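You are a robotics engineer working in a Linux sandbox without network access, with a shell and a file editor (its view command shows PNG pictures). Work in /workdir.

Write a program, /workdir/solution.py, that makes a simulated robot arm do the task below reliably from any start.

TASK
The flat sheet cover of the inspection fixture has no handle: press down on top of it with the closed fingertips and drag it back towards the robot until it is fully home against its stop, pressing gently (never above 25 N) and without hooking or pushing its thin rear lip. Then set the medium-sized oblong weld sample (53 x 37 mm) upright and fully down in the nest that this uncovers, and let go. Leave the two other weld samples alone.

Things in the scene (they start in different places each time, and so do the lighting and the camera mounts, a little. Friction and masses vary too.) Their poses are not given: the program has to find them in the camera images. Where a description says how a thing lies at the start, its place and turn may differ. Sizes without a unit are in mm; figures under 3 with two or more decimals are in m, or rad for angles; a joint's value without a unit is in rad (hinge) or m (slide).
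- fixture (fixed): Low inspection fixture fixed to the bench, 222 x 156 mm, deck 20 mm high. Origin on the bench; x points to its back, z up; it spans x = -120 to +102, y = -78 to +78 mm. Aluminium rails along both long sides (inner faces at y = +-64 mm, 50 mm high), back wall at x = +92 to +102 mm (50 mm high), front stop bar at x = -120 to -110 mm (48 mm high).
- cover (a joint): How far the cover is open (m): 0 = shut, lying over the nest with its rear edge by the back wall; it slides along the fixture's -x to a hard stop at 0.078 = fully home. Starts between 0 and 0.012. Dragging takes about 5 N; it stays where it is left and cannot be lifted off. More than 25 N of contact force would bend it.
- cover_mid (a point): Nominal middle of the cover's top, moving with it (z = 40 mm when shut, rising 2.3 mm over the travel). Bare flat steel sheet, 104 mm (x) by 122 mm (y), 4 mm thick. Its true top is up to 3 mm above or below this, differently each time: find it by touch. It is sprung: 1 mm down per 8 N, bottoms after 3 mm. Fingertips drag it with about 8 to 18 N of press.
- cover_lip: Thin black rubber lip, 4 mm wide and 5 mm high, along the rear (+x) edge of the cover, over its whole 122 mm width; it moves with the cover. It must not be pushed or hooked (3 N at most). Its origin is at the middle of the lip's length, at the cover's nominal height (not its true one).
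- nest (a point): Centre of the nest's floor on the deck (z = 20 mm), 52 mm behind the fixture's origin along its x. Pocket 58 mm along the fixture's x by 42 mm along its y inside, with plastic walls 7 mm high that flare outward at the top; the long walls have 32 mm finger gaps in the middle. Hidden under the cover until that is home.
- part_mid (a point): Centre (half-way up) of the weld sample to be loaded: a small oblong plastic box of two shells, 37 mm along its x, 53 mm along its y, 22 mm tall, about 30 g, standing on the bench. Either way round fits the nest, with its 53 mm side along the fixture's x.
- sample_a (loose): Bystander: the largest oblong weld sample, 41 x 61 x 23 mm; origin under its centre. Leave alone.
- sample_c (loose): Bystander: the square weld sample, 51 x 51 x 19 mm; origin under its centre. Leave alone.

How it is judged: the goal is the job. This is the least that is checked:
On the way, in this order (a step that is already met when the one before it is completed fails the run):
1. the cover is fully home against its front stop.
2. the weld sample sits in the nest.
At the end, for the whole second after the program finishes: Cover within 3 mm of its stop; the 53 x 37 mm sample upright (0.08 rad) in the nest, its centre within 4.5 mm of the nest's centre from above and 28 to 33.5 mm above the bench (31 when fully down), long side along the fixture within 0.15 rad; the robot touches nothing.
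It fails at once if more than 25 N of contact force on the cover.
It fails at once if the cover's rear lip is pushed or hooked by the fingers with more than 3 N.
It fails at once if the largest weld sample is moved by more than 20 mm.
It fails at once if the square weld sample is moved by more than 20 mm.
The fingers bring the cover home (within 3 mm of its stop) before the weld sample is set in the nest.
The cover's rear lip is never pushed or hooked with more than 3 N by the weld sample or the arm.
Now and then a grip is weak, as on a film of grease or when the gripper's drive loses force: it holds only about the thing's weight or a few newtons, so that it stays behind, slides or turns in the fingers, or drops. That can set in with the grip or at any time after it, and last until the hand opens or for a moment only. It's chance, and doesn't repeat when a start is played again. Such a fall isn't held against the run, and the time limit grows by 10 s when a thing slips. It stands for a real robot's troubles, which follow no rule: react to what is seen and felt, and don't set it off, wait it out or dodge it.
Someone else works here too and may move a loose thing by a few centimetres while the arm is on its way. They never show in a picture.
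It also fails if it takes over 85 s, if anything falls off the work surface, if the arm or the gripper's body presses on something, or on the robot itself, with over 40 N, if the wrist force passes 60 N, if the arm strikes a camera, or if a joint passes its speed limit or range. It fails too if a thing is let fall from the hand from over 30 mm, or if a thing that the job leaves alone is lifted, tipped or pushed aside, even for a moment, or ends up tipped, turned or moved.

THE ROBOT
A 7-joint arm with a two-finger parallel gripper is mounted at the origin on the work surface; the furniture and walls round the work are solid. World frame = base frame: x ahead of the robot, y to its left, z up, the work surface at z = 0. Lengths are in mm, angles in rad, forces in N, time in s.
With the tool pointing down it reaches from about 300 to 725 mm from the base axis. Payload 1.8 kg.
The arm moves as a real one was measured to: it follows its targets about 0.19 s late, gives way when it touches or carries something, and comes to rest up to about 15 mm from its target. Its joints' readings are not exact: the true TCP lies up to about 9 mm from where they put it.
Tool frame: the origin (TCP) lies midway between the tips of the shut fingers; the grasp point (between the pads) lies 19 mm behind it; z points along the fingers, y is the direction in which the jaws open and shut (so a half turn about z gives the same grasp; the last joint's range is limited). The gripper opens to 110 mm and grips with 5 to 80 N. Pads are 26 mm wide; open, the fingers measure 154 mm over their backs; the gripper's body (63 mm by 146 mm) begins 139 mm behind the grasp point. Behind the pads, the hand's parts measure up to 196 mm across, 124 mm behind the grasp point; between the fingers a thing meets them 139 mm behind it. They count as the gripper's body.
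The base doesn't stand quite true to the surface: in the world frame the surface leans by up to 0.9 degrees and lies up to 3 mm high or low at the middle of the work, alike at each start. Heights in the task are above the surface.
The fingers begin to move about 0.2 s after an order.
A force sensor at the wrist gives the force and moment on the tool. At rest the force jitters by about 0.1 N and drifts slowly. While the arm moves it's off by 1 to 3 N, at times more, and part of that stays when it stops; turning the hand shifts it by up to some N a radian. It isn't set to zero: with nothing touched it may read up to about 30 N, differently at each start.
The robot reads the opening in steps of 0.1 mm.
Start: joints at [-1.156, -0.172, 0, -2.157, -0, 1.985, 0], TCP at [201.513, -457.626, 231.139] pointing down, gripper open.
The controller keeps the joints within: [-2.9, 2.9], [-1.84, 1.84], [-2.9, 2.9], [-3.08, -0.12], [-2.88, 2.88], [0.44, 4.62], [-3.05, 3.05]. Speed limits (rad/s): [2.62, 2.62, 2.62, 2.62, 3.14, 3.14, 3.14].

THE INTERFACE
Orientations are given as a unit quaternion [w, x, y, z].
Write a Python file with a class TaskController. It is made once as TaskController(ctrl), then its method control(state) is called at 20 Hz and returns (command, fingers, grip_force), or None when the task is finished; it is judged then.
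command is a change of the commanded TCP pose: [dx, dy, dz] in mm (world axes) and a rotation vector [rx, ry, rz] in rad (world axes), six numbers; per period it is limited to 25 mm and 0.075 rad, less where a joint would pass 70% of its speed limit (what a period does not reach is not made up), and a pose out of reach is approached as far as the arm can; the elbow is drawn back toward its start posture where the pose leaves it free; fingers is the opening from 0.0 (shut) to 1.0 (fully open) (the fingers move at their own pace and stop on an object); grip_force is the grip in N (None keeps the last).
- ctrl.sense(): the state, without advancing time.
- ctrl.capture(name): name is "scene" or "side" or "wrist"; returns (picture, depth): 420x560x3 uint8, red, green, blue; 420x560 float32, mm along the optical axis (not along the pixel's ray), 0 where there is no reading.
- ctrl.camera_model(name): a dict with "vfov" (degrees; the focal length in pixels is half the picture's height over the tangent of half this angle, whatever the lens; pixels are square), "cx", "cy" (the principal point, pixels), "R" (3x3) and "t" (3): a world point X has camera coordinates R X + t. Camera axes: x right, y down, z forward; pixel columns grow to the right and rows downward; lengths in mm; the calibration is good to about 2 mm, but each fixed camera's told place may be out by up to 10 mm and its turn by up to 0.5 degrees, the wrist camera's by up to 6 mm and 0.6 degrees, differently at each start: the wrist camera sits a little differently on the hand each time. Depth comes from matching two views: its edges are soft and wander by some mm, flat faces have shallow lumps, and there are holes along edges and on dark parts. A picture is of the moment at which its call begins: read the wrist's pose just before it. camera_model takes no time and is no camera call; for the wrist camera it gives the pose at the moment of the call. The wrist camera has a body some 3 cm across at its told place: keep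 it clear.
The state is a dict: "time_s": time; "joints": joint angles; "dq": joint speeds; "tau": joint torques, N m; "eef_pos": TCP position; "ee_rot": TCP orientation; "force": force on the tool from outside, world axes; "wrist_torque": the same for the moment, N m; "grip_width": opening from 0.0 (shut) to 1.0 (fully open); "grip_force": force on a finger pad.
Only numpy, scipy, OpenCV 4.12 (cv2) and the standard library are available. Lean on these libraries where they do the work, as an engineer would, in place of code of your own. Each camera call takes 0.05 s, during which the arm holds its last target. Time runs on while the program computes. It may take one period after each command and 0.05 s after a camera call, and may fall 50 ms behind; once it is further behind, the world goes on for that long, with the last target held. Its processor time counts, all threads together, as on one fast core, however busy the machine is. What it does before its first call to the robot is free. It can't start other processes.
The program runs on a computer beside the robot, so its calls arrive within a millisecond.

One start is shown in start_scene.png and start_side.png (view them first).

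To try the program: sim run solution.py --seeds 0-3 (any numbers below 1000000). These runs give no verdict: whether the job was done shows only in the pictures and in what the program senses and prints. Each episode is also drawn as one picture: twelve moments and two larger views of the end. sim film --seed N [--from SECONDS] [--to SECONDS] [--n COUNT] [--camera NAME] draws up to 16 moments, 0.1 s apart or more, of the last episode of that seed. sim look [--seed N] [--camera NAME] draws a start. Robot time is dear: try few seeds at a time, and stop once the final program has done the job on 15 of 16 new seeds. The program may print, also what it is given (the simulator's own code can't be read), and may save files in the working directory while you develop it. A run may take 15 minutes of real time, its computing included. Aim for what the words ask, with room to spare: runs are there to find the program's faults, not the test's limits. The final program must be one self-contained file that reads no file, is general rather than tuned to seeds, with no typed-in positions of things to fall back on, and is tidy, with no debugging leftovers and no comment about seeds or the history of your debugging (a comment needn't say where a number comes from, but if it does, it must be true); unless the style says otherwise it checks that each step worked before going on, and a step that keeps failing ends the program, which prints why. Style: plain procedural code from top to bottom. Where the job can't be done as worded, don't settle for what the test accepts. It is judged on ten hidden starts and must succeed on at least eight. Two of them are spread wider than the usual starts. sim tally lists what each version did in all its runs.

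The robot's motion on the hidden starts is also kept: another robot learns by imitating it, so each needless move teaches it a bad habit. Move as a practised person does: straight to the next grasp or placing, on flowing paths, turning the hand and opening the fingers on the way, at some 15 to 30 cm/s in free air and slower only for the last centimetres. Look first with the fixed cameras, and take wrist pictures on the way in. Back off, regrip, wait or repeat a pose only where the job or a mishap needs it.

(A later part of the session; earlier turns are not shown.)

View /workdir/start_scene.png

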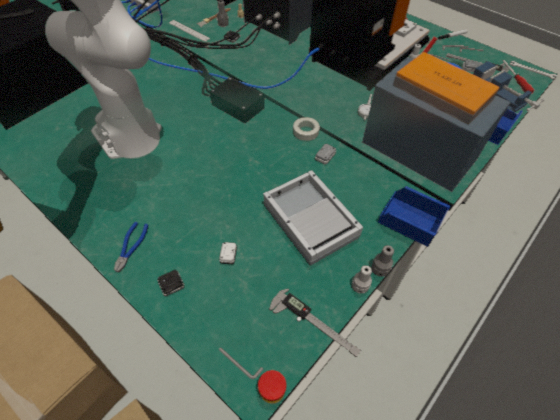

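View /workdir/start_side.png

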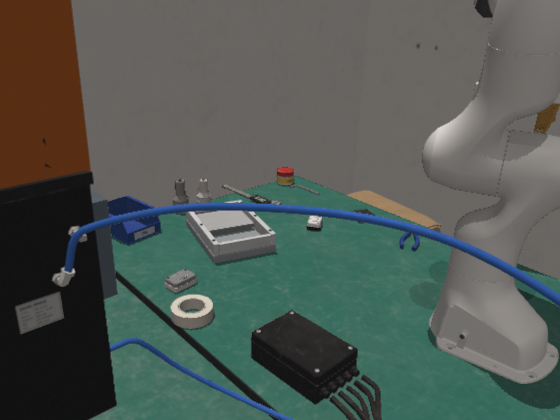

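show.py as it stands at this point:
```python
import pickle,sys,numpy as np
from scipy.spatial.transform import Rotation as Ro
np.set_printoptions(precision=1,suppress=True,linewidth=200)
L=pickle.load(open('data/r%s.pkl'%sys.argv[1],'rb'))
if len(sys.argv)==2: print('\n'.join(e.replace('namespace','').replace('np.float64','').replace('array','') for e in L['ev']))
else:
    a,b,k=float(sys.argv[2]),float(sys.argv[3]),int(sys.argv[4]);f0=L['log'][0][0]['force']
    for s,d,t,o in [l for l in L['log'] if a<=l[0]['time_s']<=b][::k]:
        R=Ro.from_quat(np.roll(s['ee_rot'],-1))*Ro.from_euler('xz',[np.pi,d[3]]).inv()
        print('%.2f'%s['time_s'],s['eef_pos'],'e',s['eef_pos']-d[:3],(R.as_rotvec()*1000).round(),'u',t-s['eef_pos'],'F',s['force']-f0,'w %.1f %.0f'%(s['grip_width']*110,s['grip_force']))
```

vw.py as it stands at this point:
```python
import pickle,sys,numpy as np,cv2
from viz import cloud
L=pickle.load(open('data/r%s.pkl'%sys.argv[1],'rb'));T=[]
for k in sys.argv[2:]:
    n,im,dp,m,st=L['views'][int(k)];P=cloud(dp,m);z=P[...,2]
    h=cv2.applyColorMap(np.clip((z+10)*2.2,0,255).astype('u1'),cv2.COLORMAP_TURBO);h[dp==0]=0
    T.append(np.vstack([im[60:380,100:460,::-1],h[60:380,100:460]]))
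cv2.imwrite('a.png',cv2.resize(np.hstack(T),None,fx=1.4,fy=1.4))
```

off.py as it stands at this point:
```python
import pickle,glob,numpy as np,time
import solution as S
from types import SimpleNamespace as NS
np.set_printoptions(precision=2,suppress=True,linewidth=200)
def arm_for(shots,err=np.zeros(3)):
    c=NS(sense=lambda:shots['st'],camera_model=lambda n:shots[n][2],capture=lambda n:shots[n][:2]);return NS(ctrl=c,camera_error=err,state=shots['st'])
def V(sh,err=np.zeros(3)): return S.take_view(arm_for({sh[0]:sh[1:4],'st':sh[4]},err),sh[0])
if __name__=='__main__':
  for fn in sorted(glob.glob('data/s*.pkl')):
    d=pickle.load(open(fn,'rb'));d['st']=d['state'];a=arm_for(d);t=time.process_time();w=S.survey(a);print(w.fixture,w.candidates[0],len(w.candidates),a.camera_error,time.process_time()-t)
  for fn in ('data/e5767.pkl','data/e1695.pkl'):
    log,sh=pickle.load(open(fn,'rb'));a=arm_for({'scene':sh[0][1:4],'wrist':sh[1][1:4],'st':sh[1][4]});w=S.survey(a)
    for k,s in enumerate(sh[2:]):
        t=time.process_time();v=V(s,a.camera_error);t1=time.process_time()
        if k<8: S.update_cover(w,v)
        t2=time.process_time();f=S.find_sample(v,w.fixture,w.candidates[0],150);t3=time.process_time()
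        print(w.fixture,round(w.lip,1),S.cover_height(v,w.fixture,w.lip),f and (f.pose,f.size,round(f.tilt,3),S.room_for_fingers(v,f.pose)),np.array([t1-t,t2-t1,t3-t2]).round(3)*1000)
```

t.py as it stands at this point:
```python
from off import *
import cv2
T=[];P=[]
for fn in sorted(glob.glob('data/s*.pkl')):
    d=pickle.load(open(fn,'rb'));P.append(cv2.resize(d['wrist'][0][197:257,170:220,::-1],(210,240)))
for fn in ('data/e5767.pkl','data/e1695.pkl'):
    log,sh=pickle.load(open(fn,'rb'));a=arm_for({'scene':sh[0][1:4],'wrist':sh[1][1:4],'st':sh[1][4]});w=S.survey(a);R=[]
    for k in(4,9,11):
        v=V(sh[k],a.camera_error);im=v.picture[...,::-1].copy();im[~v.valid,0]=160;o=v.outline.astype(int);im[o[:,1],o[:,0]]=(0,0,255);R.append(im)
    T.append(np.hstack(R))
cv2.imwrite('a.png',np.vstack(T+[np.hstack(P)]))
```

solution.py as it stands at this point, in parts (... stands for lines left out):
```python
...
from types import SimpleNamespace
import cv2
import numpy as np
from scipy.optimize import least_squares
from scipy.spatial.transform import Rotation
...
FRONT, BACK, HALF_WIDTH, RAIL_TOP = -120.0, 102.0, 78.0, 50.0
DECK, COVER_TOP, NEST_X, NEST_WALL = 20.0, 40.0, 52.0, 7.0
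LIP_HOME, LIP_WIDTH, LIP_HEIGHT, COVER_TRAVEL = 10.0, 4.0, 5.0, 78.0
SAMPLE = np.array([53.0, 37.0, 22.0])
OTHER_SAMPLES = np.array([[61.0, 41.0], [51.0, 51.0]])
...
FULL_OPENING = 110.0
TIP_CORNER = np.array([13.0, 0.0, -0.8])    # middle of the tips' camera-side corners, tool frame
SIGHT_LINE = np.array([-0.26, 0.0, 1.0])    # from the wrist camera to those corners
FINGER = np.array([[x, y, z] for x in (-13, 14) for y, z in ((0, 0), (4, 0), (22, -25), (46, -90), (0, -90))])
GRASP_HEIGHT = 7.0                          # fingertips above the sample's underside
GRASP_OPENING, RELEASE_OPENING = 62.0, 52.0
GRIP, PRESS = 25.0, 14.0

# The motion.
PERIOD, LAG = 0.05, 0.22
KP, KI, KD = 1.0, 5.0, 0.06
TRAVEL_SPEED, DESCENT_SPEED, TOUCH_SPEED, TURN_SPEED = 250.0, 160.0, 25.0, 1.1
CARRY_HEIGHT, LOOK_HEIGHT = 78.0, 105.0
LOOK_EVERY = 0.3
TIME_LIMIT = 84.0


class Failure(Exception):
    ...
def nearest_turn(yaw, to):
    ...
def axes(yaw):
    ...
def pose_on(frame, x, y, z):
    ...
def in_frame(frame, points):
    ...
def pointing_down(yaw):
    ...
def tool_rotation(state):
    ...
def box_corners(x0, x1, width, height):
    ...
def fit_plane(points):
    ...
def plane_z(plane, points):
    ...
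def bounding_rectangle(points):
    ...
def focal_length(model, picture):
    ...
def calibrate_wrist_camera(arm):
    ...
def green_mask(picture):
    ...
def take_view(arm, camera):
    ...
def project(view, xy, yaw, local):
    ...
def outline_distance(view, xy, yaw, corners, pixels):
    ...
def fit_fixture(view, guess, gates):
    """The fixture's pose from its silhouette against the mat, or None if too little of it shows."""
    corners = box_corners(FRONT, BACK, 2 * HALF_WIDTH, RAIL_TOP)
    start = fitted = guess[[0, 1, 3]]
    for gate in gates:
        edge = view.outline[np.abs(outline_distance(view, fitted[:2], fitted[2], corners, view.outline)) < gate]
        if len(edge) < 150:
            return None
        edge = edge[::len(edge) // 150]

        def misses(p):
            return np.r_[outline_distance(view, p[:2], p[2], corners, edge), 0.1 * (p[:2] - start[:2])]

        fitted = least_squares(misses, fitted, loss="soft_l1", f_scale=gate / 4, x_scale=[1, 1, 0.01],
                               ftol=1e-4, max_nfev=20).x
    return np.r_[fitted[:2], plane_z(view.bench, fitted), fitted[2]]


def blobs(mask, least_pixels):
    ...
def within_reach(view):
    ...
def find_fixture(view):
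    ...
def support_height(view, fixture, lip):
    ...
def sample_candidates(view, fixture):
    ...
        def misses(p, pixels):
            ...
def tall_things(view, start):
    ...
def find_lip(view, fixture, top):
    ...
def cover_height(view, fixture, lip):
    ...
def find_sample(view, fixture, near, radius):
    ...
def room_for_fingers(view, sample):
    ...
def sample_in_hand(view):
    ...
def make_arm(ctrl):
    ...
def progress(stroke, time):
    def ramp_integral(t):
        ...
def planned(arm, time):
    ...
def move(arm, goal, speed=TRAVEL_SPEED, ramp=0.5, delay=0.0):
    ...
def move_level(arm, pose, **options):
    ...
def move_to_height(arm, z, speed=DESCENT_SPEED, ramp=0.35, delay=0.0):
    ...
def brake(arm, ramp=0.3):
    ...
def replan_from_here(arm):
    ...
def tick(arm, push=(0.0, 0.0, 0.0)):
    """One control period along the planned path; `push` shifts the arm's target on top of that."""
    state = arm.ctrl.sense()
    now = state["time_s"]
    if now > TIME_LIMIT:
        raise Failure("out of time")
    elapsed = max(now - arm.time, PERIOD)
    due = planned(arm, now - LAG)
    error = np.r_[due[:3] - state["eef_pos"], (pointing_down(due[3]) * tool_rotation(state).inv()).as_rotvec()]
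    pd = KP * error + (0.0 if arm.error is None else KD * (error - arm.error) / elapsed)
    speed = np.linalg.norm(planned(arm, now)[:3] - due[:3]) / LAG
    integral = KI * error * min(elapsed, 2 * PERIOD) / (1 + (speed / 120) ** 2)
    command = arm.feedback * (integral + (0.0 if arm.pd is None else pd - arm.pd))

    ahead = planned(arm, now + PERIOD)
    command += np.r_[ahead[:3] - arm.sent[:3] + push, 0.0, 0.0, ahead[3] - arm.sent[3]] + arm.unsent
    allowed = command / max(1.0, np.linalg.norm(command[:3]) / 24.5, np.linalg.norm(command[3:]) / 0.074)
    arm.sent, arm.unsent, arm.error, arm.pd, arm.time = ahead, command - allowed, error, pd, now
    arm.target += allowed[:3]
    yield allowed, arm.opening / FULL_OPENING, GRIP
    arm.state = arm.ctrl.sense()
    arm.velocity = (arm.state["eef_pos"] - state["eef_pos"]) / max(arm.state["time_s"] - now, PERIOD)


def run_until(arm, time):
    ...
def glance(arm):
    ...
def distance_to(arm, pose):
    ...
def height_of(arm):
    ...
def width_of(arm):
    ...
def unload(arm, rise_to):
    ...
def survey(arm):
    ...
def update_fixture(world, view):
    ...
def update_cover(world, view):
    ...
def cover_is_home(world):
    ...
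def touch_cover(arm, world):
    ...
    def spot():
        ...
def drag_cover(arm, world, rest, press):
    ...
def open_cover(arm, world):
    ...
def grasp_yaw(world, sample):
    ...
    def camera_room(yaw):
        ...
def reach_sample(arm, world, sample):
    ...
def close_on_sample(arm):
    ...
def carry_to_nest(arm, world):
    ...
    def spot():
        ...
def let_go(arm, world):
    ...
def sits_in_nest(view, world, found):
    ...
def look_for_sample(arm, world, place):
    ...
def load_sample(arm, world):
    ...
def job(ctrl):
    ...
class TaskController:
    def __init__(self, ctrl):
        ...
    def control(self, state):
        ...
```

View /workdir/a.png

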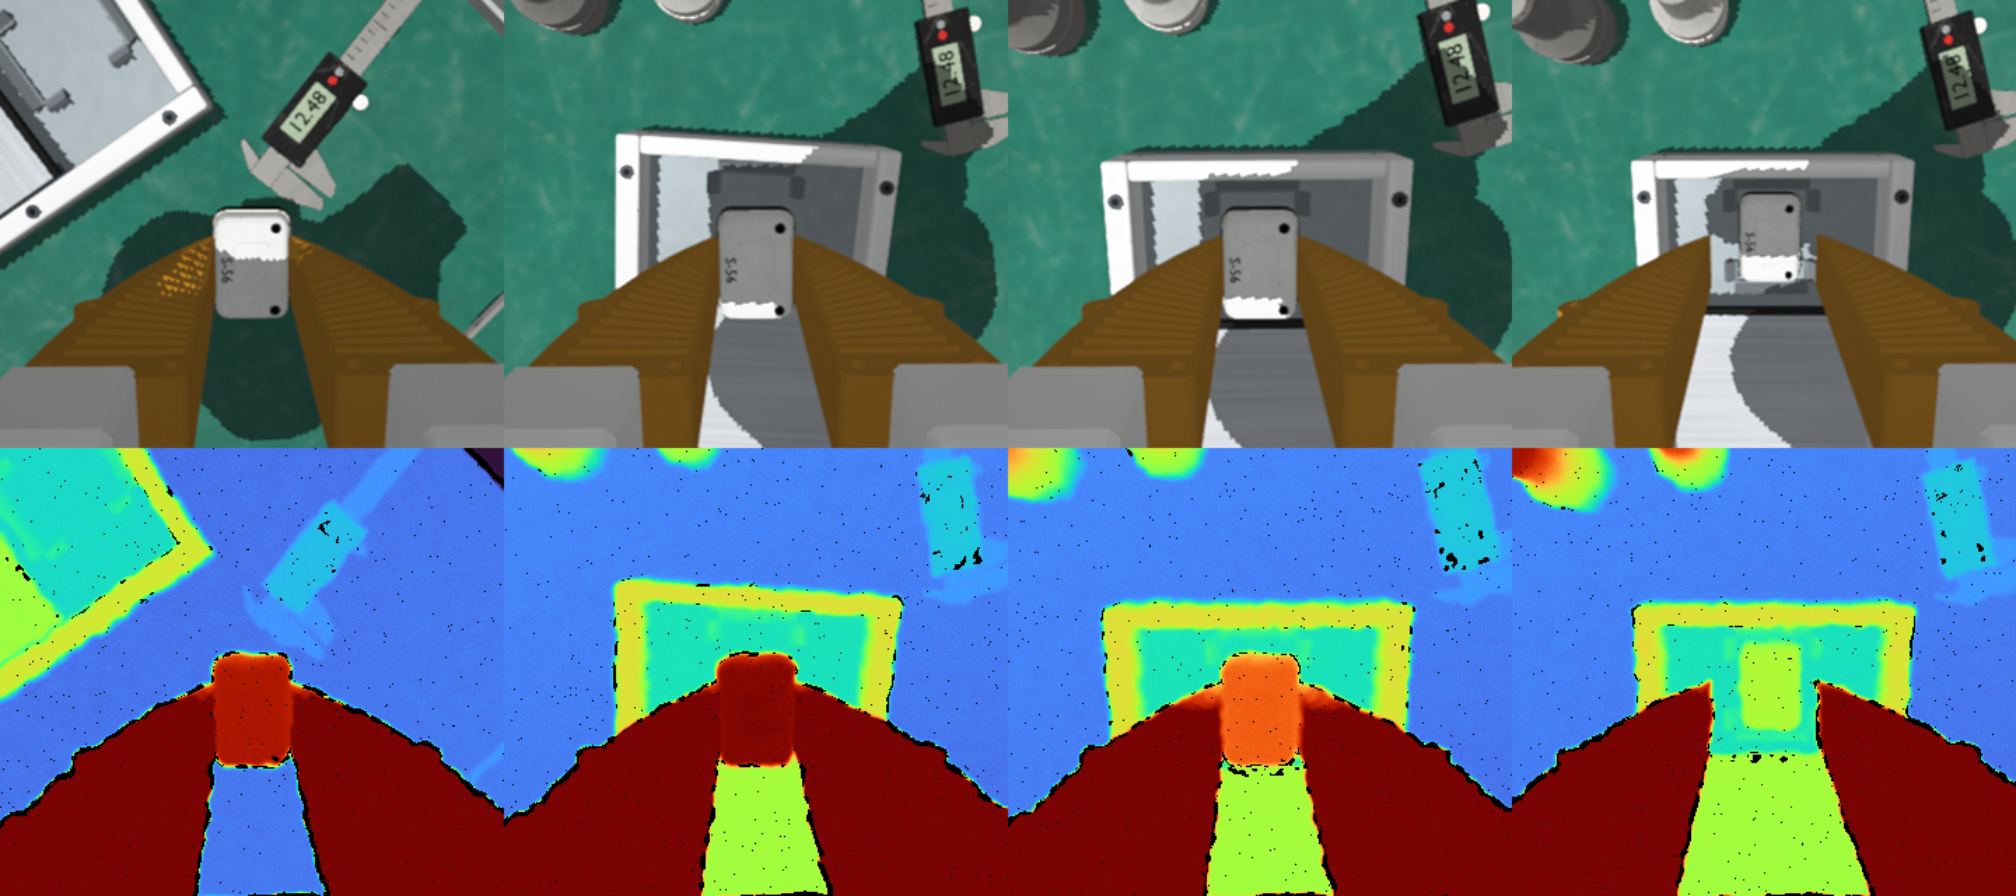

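```bash
cd /workdir; python3 show.py 1695 11.8 14 1; python3 vw.py 1695 -4 -3 -2 -1; cat > t.py <<'E'
from off import *
import cv2,re
T=[]
for id,err in((5767,[-2.89,1,-3.05]),(1695,[-2.34,-4.29,-1.5])):
    L=pickle.load(open('data/r%d.pkl'%id,'rb'))
    fx={int(e.split()[2]):np.array(e[e.index('[')+1:-1].split(),float) for e in L['ev'] if 'fit_fixture' in e}
    for k,p in fx.items():
        if k==0: continue
        v=V(L['views'][k],np.array(err));p=S.fit_fixture(v,p,(8,2))
        X,Y=np.meshgrid(np.arange(-40,115,.25),np.arange(-85,85,.25))
        uv=S.project(v,p[:2],p[3],np.stack([X,Y,0*X+50],-1)).astype('f4');o=cv2.remap(v.picture,uv,None,cv2.INTER_LINEAR)
        g=cv2.GaussianBlur(o.max(-1).astype('f4'),(0,0),6);r=[]
        for sg in(-1,1):
            m=(abs(X-80)<8)&(abs(Y-71*sg)<3.5);i=np.where(m,g,999).argmin();r+=[X.flat[i],Y.flat[i]]
        print(id,k,'cam',S.in_frame(p,-v.shift@v.turn),np.array(r),S.find_lip(v,p,41))
        if k in(3,5,max(fx)):
            o[:,4*142]=(255,0,0);o[:,4*48]=o[:,4*52]=(255,0,0);T.append(o[...,::-1])
cv2.imwrite('b.png',np.vstack([np.hstack(T[:3]),np.hstack(T[3:])]))
E
python3 t.py
```

View /workdir/a.png

View /workdir/b.png

```text
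11.80 [621.3  72.9  81.3] e [ 0.4 -3.4 -1.1] [-1. -1. -8.] u [-2.5  0.2 -9.3] F [ 0.6  2.1 -0.2] w 34.9 25
11.85 [621.   71.2  80.1] e [-0.  -5.1 -1.1] [ -2.   1. -11.] u [ -1.6   5.4 -12.2] F [0.5 1.2 0.5] w 34.9 25
11.90 [620.3  71.   78.5] e [-0.9 -5.4 -0.7] [ -2.   3. -11.] u [ -0.1   7.2 -15.6] F [0.5 2.3 0.7] w 34.9 25
11.95 [619.3  72.   76.2] e [-2.1 -4.5  0.1] [ -2.   7. -10.] u [  2.4   5.7 -18.2] F [0.8 1.8 0.6] w 34.9 25
12.05 [616.8  75.3  69.5] e [-4.8 -1.3  2.3] [-3. 16. -5.] u [  7.    1.  -15.8] F [ 0.3  2.5 -0. ] w 34.9 25
12.10 [617.1  76.9  65.5] e [-4.5  0.3  3.2] [-2. 16. -3.] u [ 11.3  -4.2 -18.1] F [ 1.   3.3 -1. ] w 34.9 25
12.15 [617.9  78.2  61.5] e [-3.7  1.5  3.5] [-1. 15. -1.] u [  9.2  -7.2 -15.8] F [-0.1  3.2 -0.8] w 34.9 25
12.20 [620.1  78.7  57.7] e [-1.5  2.   3.1] [ 0. 11. -1.] u [  6.3  -8.7 -12.3] F [ 0.4  3.4 -0. ] w 34.9 25
12.25 [622.3  78.3  53.9] e [0.8 1.6 1.7] [ 1.  6. -2.] u [ 0.5 -8.5 -8.1] F [ 0.7  3.2 -0.4] w 34.9 25
12.35 [623.4  75.9  47.8] e [ 1.9 -0.9 -2.5] [-0.  6. -5.] u [-3.2 -5.  -0.2] F [ 1.2  2.1 -1.3] w 34.9 25
12.40 [622.4  74.7  46.1] e [ 1.  -2.  -4.1] [-1.  8. -6.] u [-2.3  0.2  5.8] F [ 0.6  1.9 -0.8] w 34.9 25
12.45 [621.7  74.3  45.4] e [ 0.3 -2.5 -4.8] [-2. 10. -6.] u [-1.7  0.6  7.3] F [-0.1  1.8 -0.4] w 34.9 25
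12.50 [621.9  74.6  45.5] e [ 0.5 -2.2 -4.4] [-2.  9. -6.] u [-1.9  0.4  6.5] F [ 0.1  2.4 -0.4] w 34.9 25
12.55 [622.8  75.3  46.1] e [ 1.5 -1.5 -3.2] [-1.  6. -5.] u [-2.9 -0.2  4.3] F [ 0.8  2.5 -0. ] w 34.9 25
12.60 [623.9  76.2  46.8] e [ 2.5 -0.6 -1.4] [-1.  1. -3.] u [-4.  -1.   0.7] F [0.5 2.7 0.1] w 34.9 25
12.65 [624.3  77.1  47.3] e [3.  0.2 0.3] [-0. -2. -2.] u [-4.6 -1.7 -3.1] F [0.6 2.8 0.4] w 34.9 25
12.70 [624.1  77.7  47.2] e [2.8 0.8 1.5] [-0. -2. -1.] u [-4.3 -2.3 -5.9] F [0.1 2.6 0.7] w 34.9 25
12.75 [623.3  78.2  46.6] e [2.1 1.2 2.2] [-0. -0. -0.] u [-3.6 -2.7 -7.5] F [0.1 2.3 0.3] w 34.9 25
12.80 [622.2  78.5  45.8] e [1.1 1.4 2.6] [-1.  1.  0.] u [-2.5 -3.  -8.5] F [ 0.5  2.6 -0. ] w 34.9 25
12.85 [621.4  78.6  44.6] e [0.3 1.4 2.7] [-1.  2.  1.] u [-1.7 -3.2 -9.3] F [ 0.7  2.8 -0. ] w 34.9 25
12.90 [620.9  78.7  43.2] e [-0.1  1.3  2.5] [-1.  1.  1.] u [-1.2 -3.2 -9.5] F [ 1.1  2.8 -0.1] w 34.9 25
12.95 [620.5  78.5  41.5] e [-0.4  1.2  2.1] [-1. -1.  1.] u [-0.8 -3.1 -9.2] F [0.6 2.8 0.3] w 34.9 25
13.00 [620.   78.3  39.7] e [-0.9  0.9  1.5] [-1. -2.  1.] u [-0.3 -2.8 -8.5] F [0.5 2.  0.1] w 34.9 25
13.05 [619.3  78.   37.9] e [-1.7  0.6  1. ] [-1. -1.  1.] u [ 0.4 -2.5 -7.5] F [ 0.1  2.6 -0.1] w 34.9 25
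13.10 [618.4  77.6  36.2] e [-2.5  0.3  0.5] [-2.  1.  0.] u [ 1.3 -2.2 -6.8] F [ 0.1  2.7 -0.4] w 34.9 25
13.15 [618.3  77.5  34.9] e [0. 0. 0.] [-2.  1.  0.] u [ 1.4 -2.  -6.5] F [1.1 2.9 1.8] w 34.9 25
13.20 [619.2  77.5  34.3] e [ 0.9  0.  -0.6] [-2. -1.  0.] u [ 0.5 -2.  -6. ] F [-0.1  2.7  2.3] w 34.9 25
13.25 [619.4  77.5  34. ] e [ 1.1  0.  -0.9] [-2. -1.  0.] u [ 0.4 -2.  -5.7] F [-0.1  2.9  2.8] w 34.9 25
13.30 [619.4  77.5  34. ] e [ 1.1  0.  -0.9] [-2. -2.  0.] u [ 0.3 -2.  -5.6] F [-0.4  2.9  3.1] w 34.9 25
13.35 [619.5  77.4  34. ] e [ 1.2 -0.  -0.9] [-2. -2.  0.] u [ 0.2 -2.  -5.7] F [-0.   2.9  3. ] w 34.9 25
13.40 [619.7  77.3  33.9] e [0. 0. 0.] [-3. -3.  0.] u [-0.  -1.9 -5.6] F [0.5 2.5 0.4] w 43.4 0
13.45 [619.9  77.1  33.5] e [ 0.1 -0.2 -0.4] [-3. -4.  0.] u [-0.1 -1.  -3.2] F [0.5 2.2 0.3] w 49.0 0
13.50 [619.8  76.9  33. ] e [ 0.  -0.4 -0.9] [-3. -4. -0.] u [-0.  -0.2  0.2] F [0.3 2.6 0.2] w 50.9 0
13.55 [619.5  76.7  32.7] e [-0.2 -0.6 -1.2] [-4. -4. -0.] u [0.2 0.6 4.7] F [ 0.3  2.5 -0.2] w 51.7 0
13.60 [619.5  76.8  32.7] e [-0.2 -0.5 -1.2] [-4. -4.  0.] u [0.2 0.5 8.7] F [0.6 2.4 0.4] w 51.9 0
13.65 [619.5  77.1  32.8] e [-0.2 -0.2 -1.1] [-4. -4.  1.] u [ 0.2  0.2 14.2] F [ 0.7  2.6 -0.3] w 52.0 0
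13.70 [619.7  77.5  33.4] e [-0.   0.2 -1.2] [-4. -5.  1.] u [ 0.  -0.2 20.7] F [ 0.3  2.5 -1. ] w 52.0 0
13.75 [620.4  77.9  34.8] e [ 0.6  0.6 -1.5] [-4. -7.  2.] u [-0.6 -0.6 27.2] F [ 0.6  2.5 -0.8] w 52.0 0
13.80 [621.8  78.4  37.5] e [ 2.1  1.1 -2.1] [ -4. -11.   3.] u [-3.4 -1.6 33.3] F [ 0.4  2.1 -1.3] w 52.0 0
13.85 [623.7  78.7  41.7] e [ 4.   1.4 -3. ] [ -4. -17.   3.] u [-7.8 -2.5 38. ] F [ 0.8  2.9 -1.8] w 52.0 0
13.90 [624.7  78.8  47.3] e [ 5.   1.4 -3.8] [ -4. -20.   3.] u [-11.8  -2.9  40.3] F [ 0.9  2.7 -1.2] w 52.0 0
13.95 [624.4  78.3  54.4] e [ 4.6  1.  -4.3] [ -5. -17.   3.] u [-11.8  -2.2  39.6] F [ 0.2  3.  -1. ] w 52.0 0
14.00 [623.1  77.5  62.7] e [ 3.4  0.1 -4.1] [ -7. -12.   2.] u [-9.  -0.4 35.3] F [ 0.4  2.3 -0.6] w 52.0 0
5767 2 cam [  44.8  -114.92  357.04] [ 81.75 -69.5   82.    72.5 ] 80.5
5767 3 cam [ 74.81 -43.77 343.64] [ 81.5  -70.25  81.75  71.75] 81.04910714285714
5767 4 cam [101.08  -3.74 325.81] [ 81.   -71.    80.75  71.  ] 80.86206896551724
5767 5 cam [ 22.86  -1.79 263.81] [ 82.5  -70.5   82.75  72.  ] 10.12109375
5767 17 cam [126.01 -22.75 299.36] [ 82.25 -70.    81.    72.25] 11.977941176470589
5767 18 cam [117.72   7.21 302.06] [ 81.75 -70.25  80.75  71.75] None
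5767 19 cam [125.    -3.3  295.22] [ 81.75 -70.25  81.5   72.  ] 73.76785714285714
5767 20 cam [126.24   2.36 279.13] [ 81.75 -70.25  81.5   72.  ] 12.075
5767 21 cam [126.86   4.89 303.23] [ 81.75 -70.5   81.25  71.75] 11.692307692307692
1695 2 cam [ 10.02 -89.05 348.58] [ 82.5  -69.25  82.5   72.  ] 83.82386363636364
1695 3 cam [ 65.74 -36.27 333.63] [ 82.   -69.25  82.    72.  ] 84.875
1695 4 cam [104.41  -5.65 314.11] [ 81.75 -69.5   82.    71.75] 85.88095238095238
1695 5 cam [ 16.74  -5.06 263.23] [ 83.   -69.    83.    72.25] 10.772727272727273
1695 13 cam [ 81.58 -67.96 300.04] [ 82.25 -68.5   81.75  72.75] 11.451923076923077
1695 14 cam [111.99 -12.51 297.67] [ 82.   -69.    82.    72.25] 58.9625
1695 15 cam [124.45  -1.4  296.73] [ 82.25 -69.    82.    72.25] 70.7421875
1695 16 cam [124.2   -5.76 286.22] [ 82.25 -69.    82.    72.25] 69.13235294117646
1695 17 cam [129.05  -4.14 264.17] [ 82.5  -69.    82.25  72.5 ] 13.953125
1695 18 cam [125.04  -0.97 303.44] [ 82.25 -69.    82.    72.25] 12.691666666666666
```

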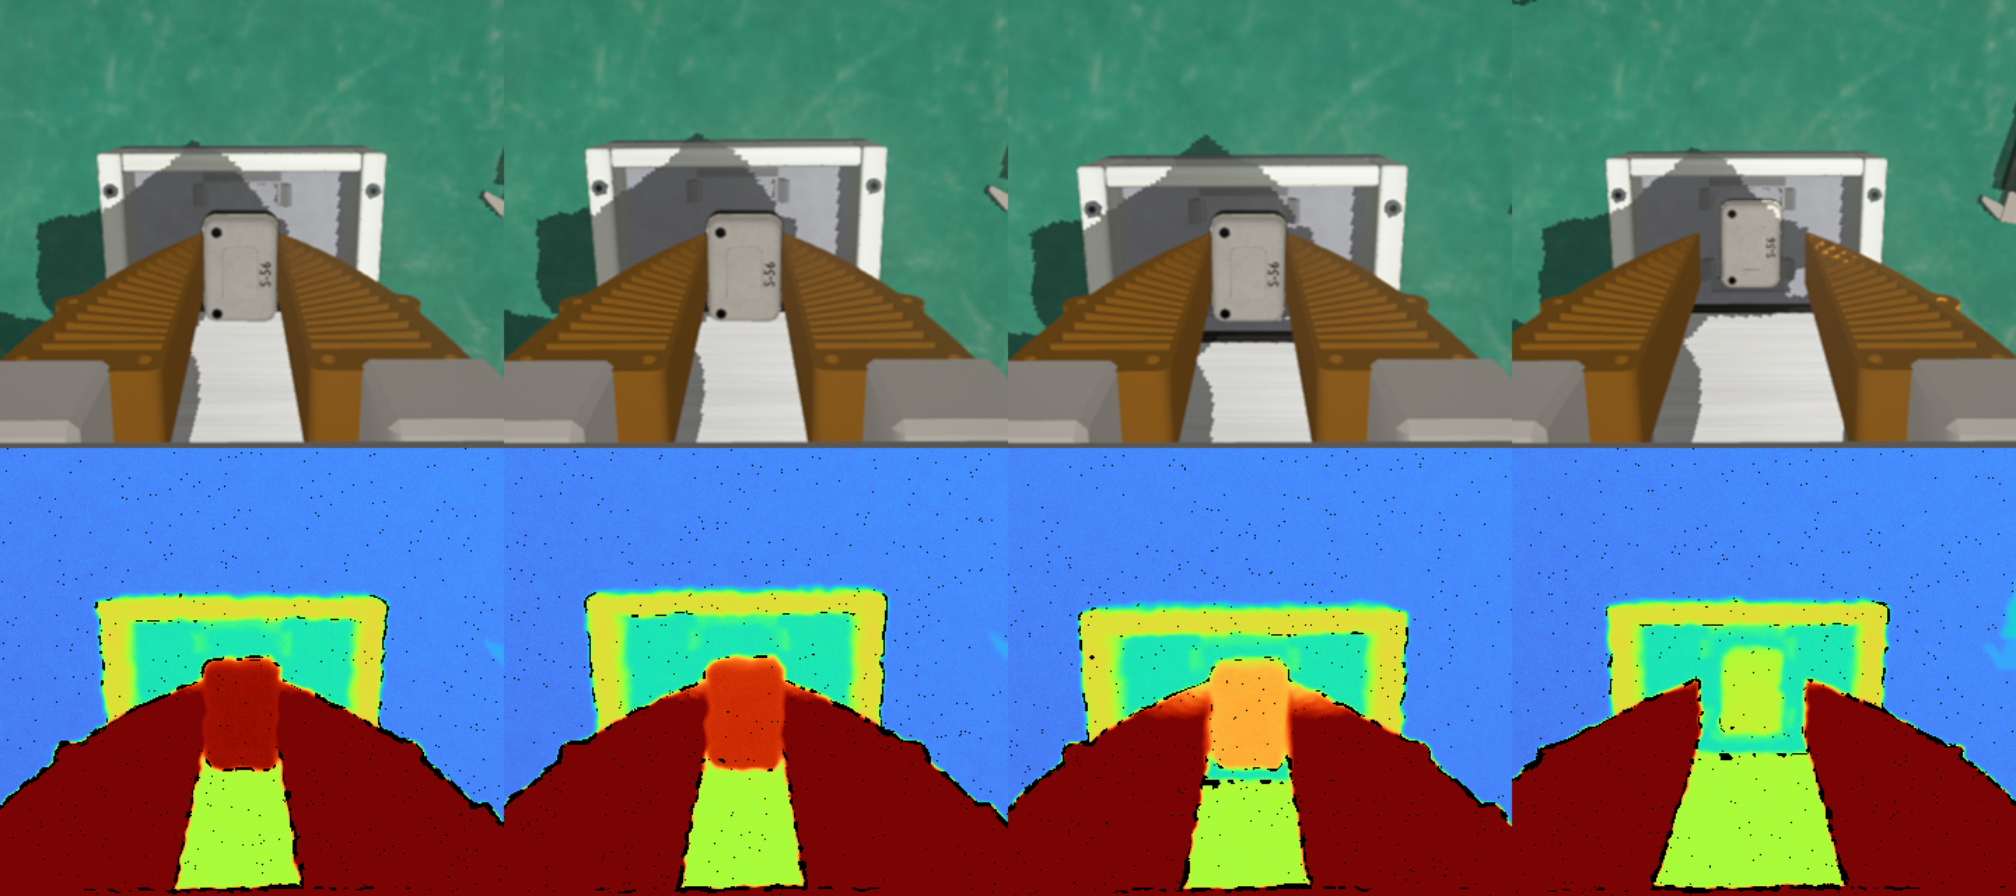

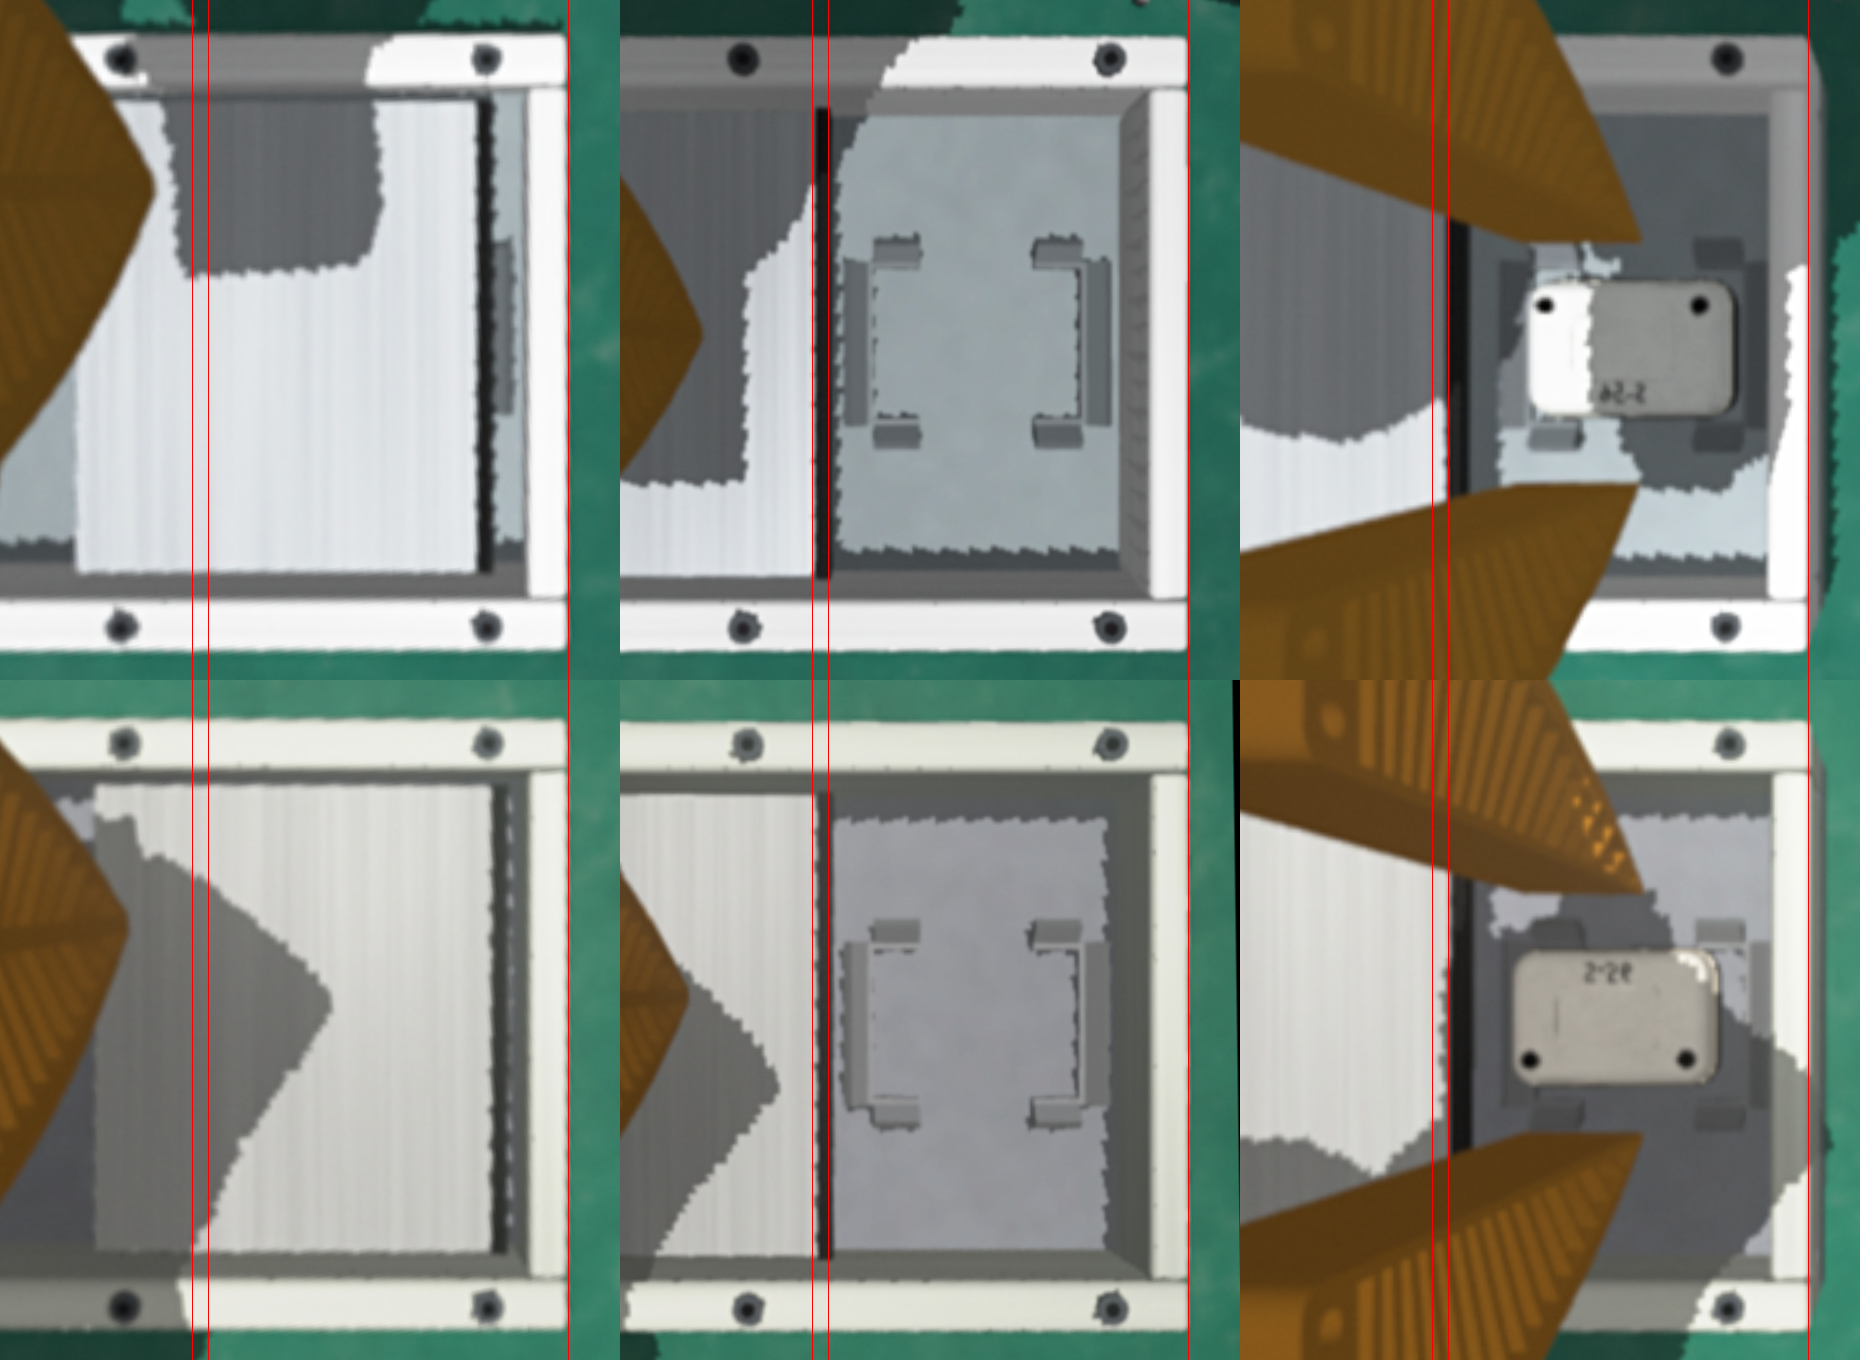

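```bash
cd /workdir; python3 - <<'E'
s=open('solution.py').read()
s=s.replace('''    corners = box_corners(FRONT, BACK, 2 * HALF_WIDTH, RAIL_TOP)
''','''    corners = box_corners(FRONT, BACK, 2 * HALF_WIDTH, RAIL_TOP)
    corners[1::2, :2] -= 1.1 * np.sign(corners[1::2, :2])    # the top edges are rounded
''')
s=s.replace('KP, KI, KD = 1.0, 5.0, 0.06','KP, KI, KD, KA = 1.0, 5.0, 0.06, 0.01')
s=s.replace('''    ahead = planned(arm, now + PERIOD)
''','''    before, ahead, after = (planned(arm, now + k * PERIOD) for k in (0, 1, 2))
    ahead[:3] += KA * (before - 2 * ahead + after)[:3] / PERIOD ** 2
''')
open('solution.py','w').write(s)
E
cat > t.py <<'E'
from off import *
import cv2,re
np.set_printoptions(precision=1)
for id,err,ks in((5767,[-2.89,1,-3.05],(3,4,5,21)),(1695,[-2.34,-4.29,-1.5],(3,4,5,6,7,13,18))):
    L=pickle.load(open('data/r%d.pkl'%id,'rb'))
    fx={int(e.split()[2]):np.array(e[e.index('[')+1:-1].split(),float) for e in L['ev'] if 'fit_fixture' in e}
    for k in ks:
        v=V(L['views'][k],np.array(err));p=S.fit_fixture(v,fx.get(k,fx[5]),(8,2));l=S.in_frame(p,v.points);lip=S.find_lip(v,p,41)
        print(id,k,'cam',S.in_frame(p,-v.shift@v.turn),lip)
        if lip is None: continue
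        m=v.valid&(abs(l[...,1])<50);xs=np.arange(-12,8,1.5)+round(lip)
        print('  x',xs);print('  h',np.array([np.median(v.height[m&(abs(l[...,0]-x)<.75)]) for x in xs]));print('  v',np.array([np.median(v.picture[m&(abs(l[...,0]-x)<.75)]) for x in xs]))
E
python3 t.py 2>/dev/null
cat > sweep_tail.py <<'E'

def job(ctrl):
    global KP,KI,KD,KA,LAG
    np.set_printoptions(precision=1,suppress=True,linewidth=200)
    arm=make_arm(ctrl);A=np.array([560,-170,80,.6]);B=np.array([600,60,80,-.2]);log=[]
    yield from run_until(arm,move(arm,A))
    def run(t):
        E=[]
        while arm.state['time_s']<t:
            yield from tick(arm);E.append(arm.state['eef_pos']-planned(arm,arm.state['time_s']-LAG)[:3])
        return np.array(E)
    for i,g in enumerate([(1,5,.06,.01,.22),(1,5,.06,.01,.22),(.5,2.5,.06,.01,.22),(.5,2.5,.06,.01,.22),(1,3,.12,.01,.22),(1,3,.12,.01,.22),(.5,3,.12,.006,.22),(.5,3,.12,.006,.22),(1.5,4,.18,.008,.21),(1.5,4,.18,.008,.21),(0.2,2.5,.03,.008,.22),(0.2,2.5,.03,.008,.22),(1,3,.12,.006,.2),(1,3,.12,.006,.2)]):
        KP,KI,KD,KA,LAG=g;T=[B,A][i%2]
        e1=yield from run(move(arm,T)-.3)
        t=move_to_height(arm,T[2]-30+10,120)-.3
        t2=move_to_height(arm,T[2]-45,25,.2,t-arm.time)
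        e2=yield from run(t+.3+LAG);e3=yield from run(t2+LAG)
        e4=yield from run(t2+LAG+.4)
        e5=yield from run(move_to_height(arm,80))
        print(g,'travel',abs(e1).max(0),'desc',abs(e2).max(0),'slow',abs(e3).max(0),e3[-1],'hold',e4[-1],'rise',abs(e5).max(0))
E
sed -i 's/A=np.array(\[560,-170,80,.6\]);B=np.array(\[600,60,80,-.2\])/A=np.array([560,-170,170,.6]);B=np.array([600,60,170,-.2])/; s/T\[2\]-30+10/T[2]-55/; s/T\[2\]-45/T[2]-75/; s/move_to_height(arm,80)/move_to_height(arm,170)/' sweep_tail.py
cat solution.py sweep_tail.py > sw.py; sim run sw.py --seeds 0
```

```text
5767 3 cam [ 73.9 -44.  343.6] 79.9296875
  x [68.  69.5 71.  72.5 74.  75.5 77.  78.5 80.  81.5 83.  84.5 86.  87.5]
  h [39.1 39.1 39.3 39.2 39.3 39.3 39.4 39.3 38.  32.1 26.2 23.1 21.  21.8]
  v [228. 229. 231. 230. 227. 230. 190.  37.  31.  58. 117. 148. 168. 167.]
5767 4 cam [101.   -3.8 325.8] 80.79838709677419
  x [69.  70.5 72.  73.5 75.  76.5 78.  79.5 81.  82.5 84.  85.5 87.  88.5]
  h [39.  39.  38.9 39.  39.  39.1 39.3 39.4 35.3 26.6 23.6 24.7 24.8 28.6]
  v [107.  108.  110.  115.  225.  232.   98.   33.   37.   85.  125.  122.  145.5 171. ]
5767 5 cam [ 21.8  -2.6 263.8] 9.053571428571429
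  x [-3.  -1.5  0.   1.5  3.   4.5  6.   7.5  9.  10.5 12.  13.5 15.  16.5]
  h [39.6 39.6 39.6 39.6 39.6 39.7 40.3 41.3 41.6 34.3 22.3 21.1 22.7 22.5]
  v [212. 214. 218. 215. 211. 215. 169.  30.  31.  47. 112. 151. 150. 150.]
5767 21 cam [126.8   3.9 303.2] 11.586538461538462
  x [ 0.   1.5  3.   4.5  6.   7.5  9.  10.5 12.  13.5 15.  16.5 18.  19.5]
  h [41.3 41.3 41.2 41.4 40.9 26.2 31.6 37.4 21.1 22.1 23.7 25.2 25.3 24.7]
  v [114.  113.  109.  109.   92.   83.   80.   37.   86.  102.5 118.  120.  120.  120. ]
1695 3 cam [ 64.6 -37.3 333.6] 83.7625
  x [72.  73.5 75.  76.5 78.  79.5 81.  82.5 84.  85.5 87.  88.5 90.  91.5]
  h [38.7 38.6 38.5 38.5 38.6 38.5 38.7 38.9 38.8 36.5 31.  24.6 26.2 43.3]
  v [206.  210.  207.  204.  203.  206.  196.   90.   58.   64.   93.5 101.   92.  143. ]
1695 4 cam [104.4  -6.7 314.1] 85.8586956521739
  x [74.  75.5 77.  78.5 80.  81.5 83.  84.5 86.  87.5 89.  90.5 92.  93.5]
  h [38.5 38.4 38.4 38.5 38.4 38.4 38.7 39.  38.1 29.6 26.6 32.2 42.8 48.6]
  v [214.  214.  210.  209.  211.  211.  122.   62.   64.  128.  130.  126.5 197.  234. ]
1695 5 cam [ 15.6  -6.5 263.2] 9.765625
  x [-2.  -0.5  1.   2.5  4.   5.5  7.   8.5 10.  11.5 13.  14.5 16.  17.5]
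  h [39.2 39.1 39.1 39.1 39.1 39.1 39.5 40.9 41.  36.  23.3 20.9 22.5 23.7]
  v [200.  201.  197.  195.  196.  198.5 165.   55.   52.   98.  153.  148.  147.  138.5]
1695 6 cam [ 26.8 -58.8 331.9] 9.565217391304348
  x [-2.  -0.5  1.   2.5  4.   5.5  7.   8.5 10.  11.5 13.  14.5 16.  17.5]
  h [40.8 40.7 40.8 40.7 40.7 40.7 41.  41.3 40.2 29.5 21.7 21.3 21.4 21.5]
  v [205.  206.  202.  200.  203.  205.  117.   45.   51.  153.  158.  155.5 154.  150. ]
1695 7 cam [  26.3 -141.3  327. ] 9.598958333333332
  x [-2.  -0.5  1.   2.5  4.   5.5  7.   8.5 10.  11.5 13.  14.5 16.  17.5]
  h [40.7 40.7 40.8 40.9 40.7 41.  41.1 41.1 39.  28.7 22.4 21.3 21.1 21.9]
  v [214.  214.  211.  208.5 211.  213.  150.   37.   40.  153.  166.  162.  160.  145. ]
1695 13 cam [ 80.3 -69.1 300. ] 10.413461538461538
  x [-2.  -0.5  1.   2.5  4.   5.5  7.   8.5 10.  11.5 13.  14.5 16.  17.5]
  h [94.3 41.  40.8 41.2 41.2 41.1 41.2 27.5 34.  20.8 21.9 23.6 25.3 24.8]
  v [143. 108. 106. 104. 107. 108.  61.  77.  79.  83.  80.  80.  77.  76.]
1695 18 cam [125.   -2.1 303.4] 12.596153846153847
  x [ 1.   2.5  4.   5.5  7.   8.5 10.  11.5 13.  14.5 16.  17.5 19.  20.5]
  h [40.8 40.9 41.  40.9 24.5 28.6 36.1 37.  21.9 23.9 25.2 25.8 26.6 27.8]
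  v [213.  211.  210.  195.   92.   77.   36.5  46.   88.   84.   77.   79.   81.   99. ]
seed 0: ran (62.5 s)
  peaks (forces smoothed over 0.04 s; joint_speed as a share of its limit): {'wrist_N': 8.77, 'joint_speed': 0.59}
  printed:
    (1, 5, 0.06, 0.01, 0.22) travel [7.7 6.1 3.1] desc [4.7 7.7 8.6] slow [2.4 7.3 3. ] [ 0.8 -7.3  0.7] hold [-0.4 -0.1 -1.6] rise [5.6 5.6 6.1]
    (1, 5, 0.06, 0.01, 0.22) travel [ 4.4 11.7  3.3] desc [6.  6.8 3.4] slow [1.4 0.9 2.6] [ 0.3 -0.1  0.5] hold [ 0.3  0.8 -0.2] rise [5.3 0.7 6.5]
    (0.5, 2.5, 0.06, 0.01, 0.22) travel [ 4.3 10.8  1.9] desc [6.7 2.8 5.6] slow [1.1 0.5 2.4] [-0.2 -0.3  0.9] hold [ 0.1 -0.4  0.1] rise [5.7 1.3 6.3]
    (0.5, 2.5, 0.06, 0.01, 0.22) travel [ 5.5 11.6  4.4] desc [5.4 3.4 4.1] slow [2.1 0.7 2.3] [-0.2  0.2  0.6] hold [0.1 0.3 0. ] rise [5.9 0.8 6.4]
    (1, 3, 0.12, 0.01, 0.22) travel [ 4.9 10.1  4.6] desc [5.1 3.2 6.4] slow [3.1 3.2 3. ] [ 0.1 -0.6 -0.3] hold [ 0.1 -2.6 -0.8] rise [7.4 2.9 5.9]
    (1, 3, 0.12, 0.01, 0.22) travel [ 5.2 10.5  2.1] desc [3.3 4.3 3.5] slow [2.8 3.3 2.2] [0.9 1.4 0.8] hold [ 0.1  3.2 -0.8] rise [7.9 2.8 6.2]
    (0.5, 3, 0.12, 0.006, 0.22) travel [6.1 9.1 2.6] desc [5.8 4.  4.1] slow [1.9 1.6 2. ] [-0.8 -0.   0.2] hold [ 0.4 -0.3 -0.1] rise [6.5 1.5 5.1]
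    (0.5, 3, 0.12, 0.006, 0.22) travel [ 5.2 10.4  3.5] desc [4.6 5.7 3.4] slow [1.9 1.6 1.8] [ 0.7 -0.3  0.7] hold [ 0.2  0.3 -0.3] rise [7.1 1.1 5.2]
    (1.5, 4, 0.18, 0.008, 0.21) travel [ 6.  13.5  8.4] desc [13.3 27.  20.9] slow [22.1 39.1 30. ] [-22.1  36.2 -13.6] hold [ 18.8 -10.2  25.1] rise [23.4 43.5 26.4]
    (1.5, 4, 0.18, 0.008, 0.21) travel [16.9 48.7 24. ] desc [15.7 34.9 16. ] slow [15.2 50.6 17.5] [  1.3  50.6 -16.7] hold [  5.1 -19.7  24.7] rise [10.2 48.  27.3]
    (0.2, 2.5, 0.03, 0.008, 0.22) travel [ 9.4 38.8 21. ] desc [9.  4.8 7.8] slow [0.4 0.5 2.3] [-0.3 -0.3  0.8] hold [ 0.1 -0.6  0.1] rise [6.2 1.6 6.9]
    (0.2, 2.5, 0.03, 0.008, 0.22) travel [ 6.6 12.6  5.5] desc [6.8 7.1 5.2] slow [2.9 1.5 1.9] [-0.1  0.2  0.6] hold [ 0.3  0.4 -0. ] rise [6.4 0.7 6.9]
    (1, 3, 0.12, 0.006, 0.2) travel [5.4 7.3 6.5] desc [5.4 3.5 6.8] slow [3.9 2.9 3.1] [ 0.4  0.6 -0.6] hold [ 0.5 -1.8 -0.7] rise [6.8 3.  5.9]
    (1, 3, 0.12, 0.006, 0.2) travel [5.4 7.7 2.1] desc [2.8 3.9 3.7] slow [2.9 2.9 1.8] [0.2 0.2 0.1] hold [-0.1  2.5 -1. ] rise [8.4 2.8 6.6]
seed 0 drawn, picture: /workdir/pics/film_13_0.png
1 run
```

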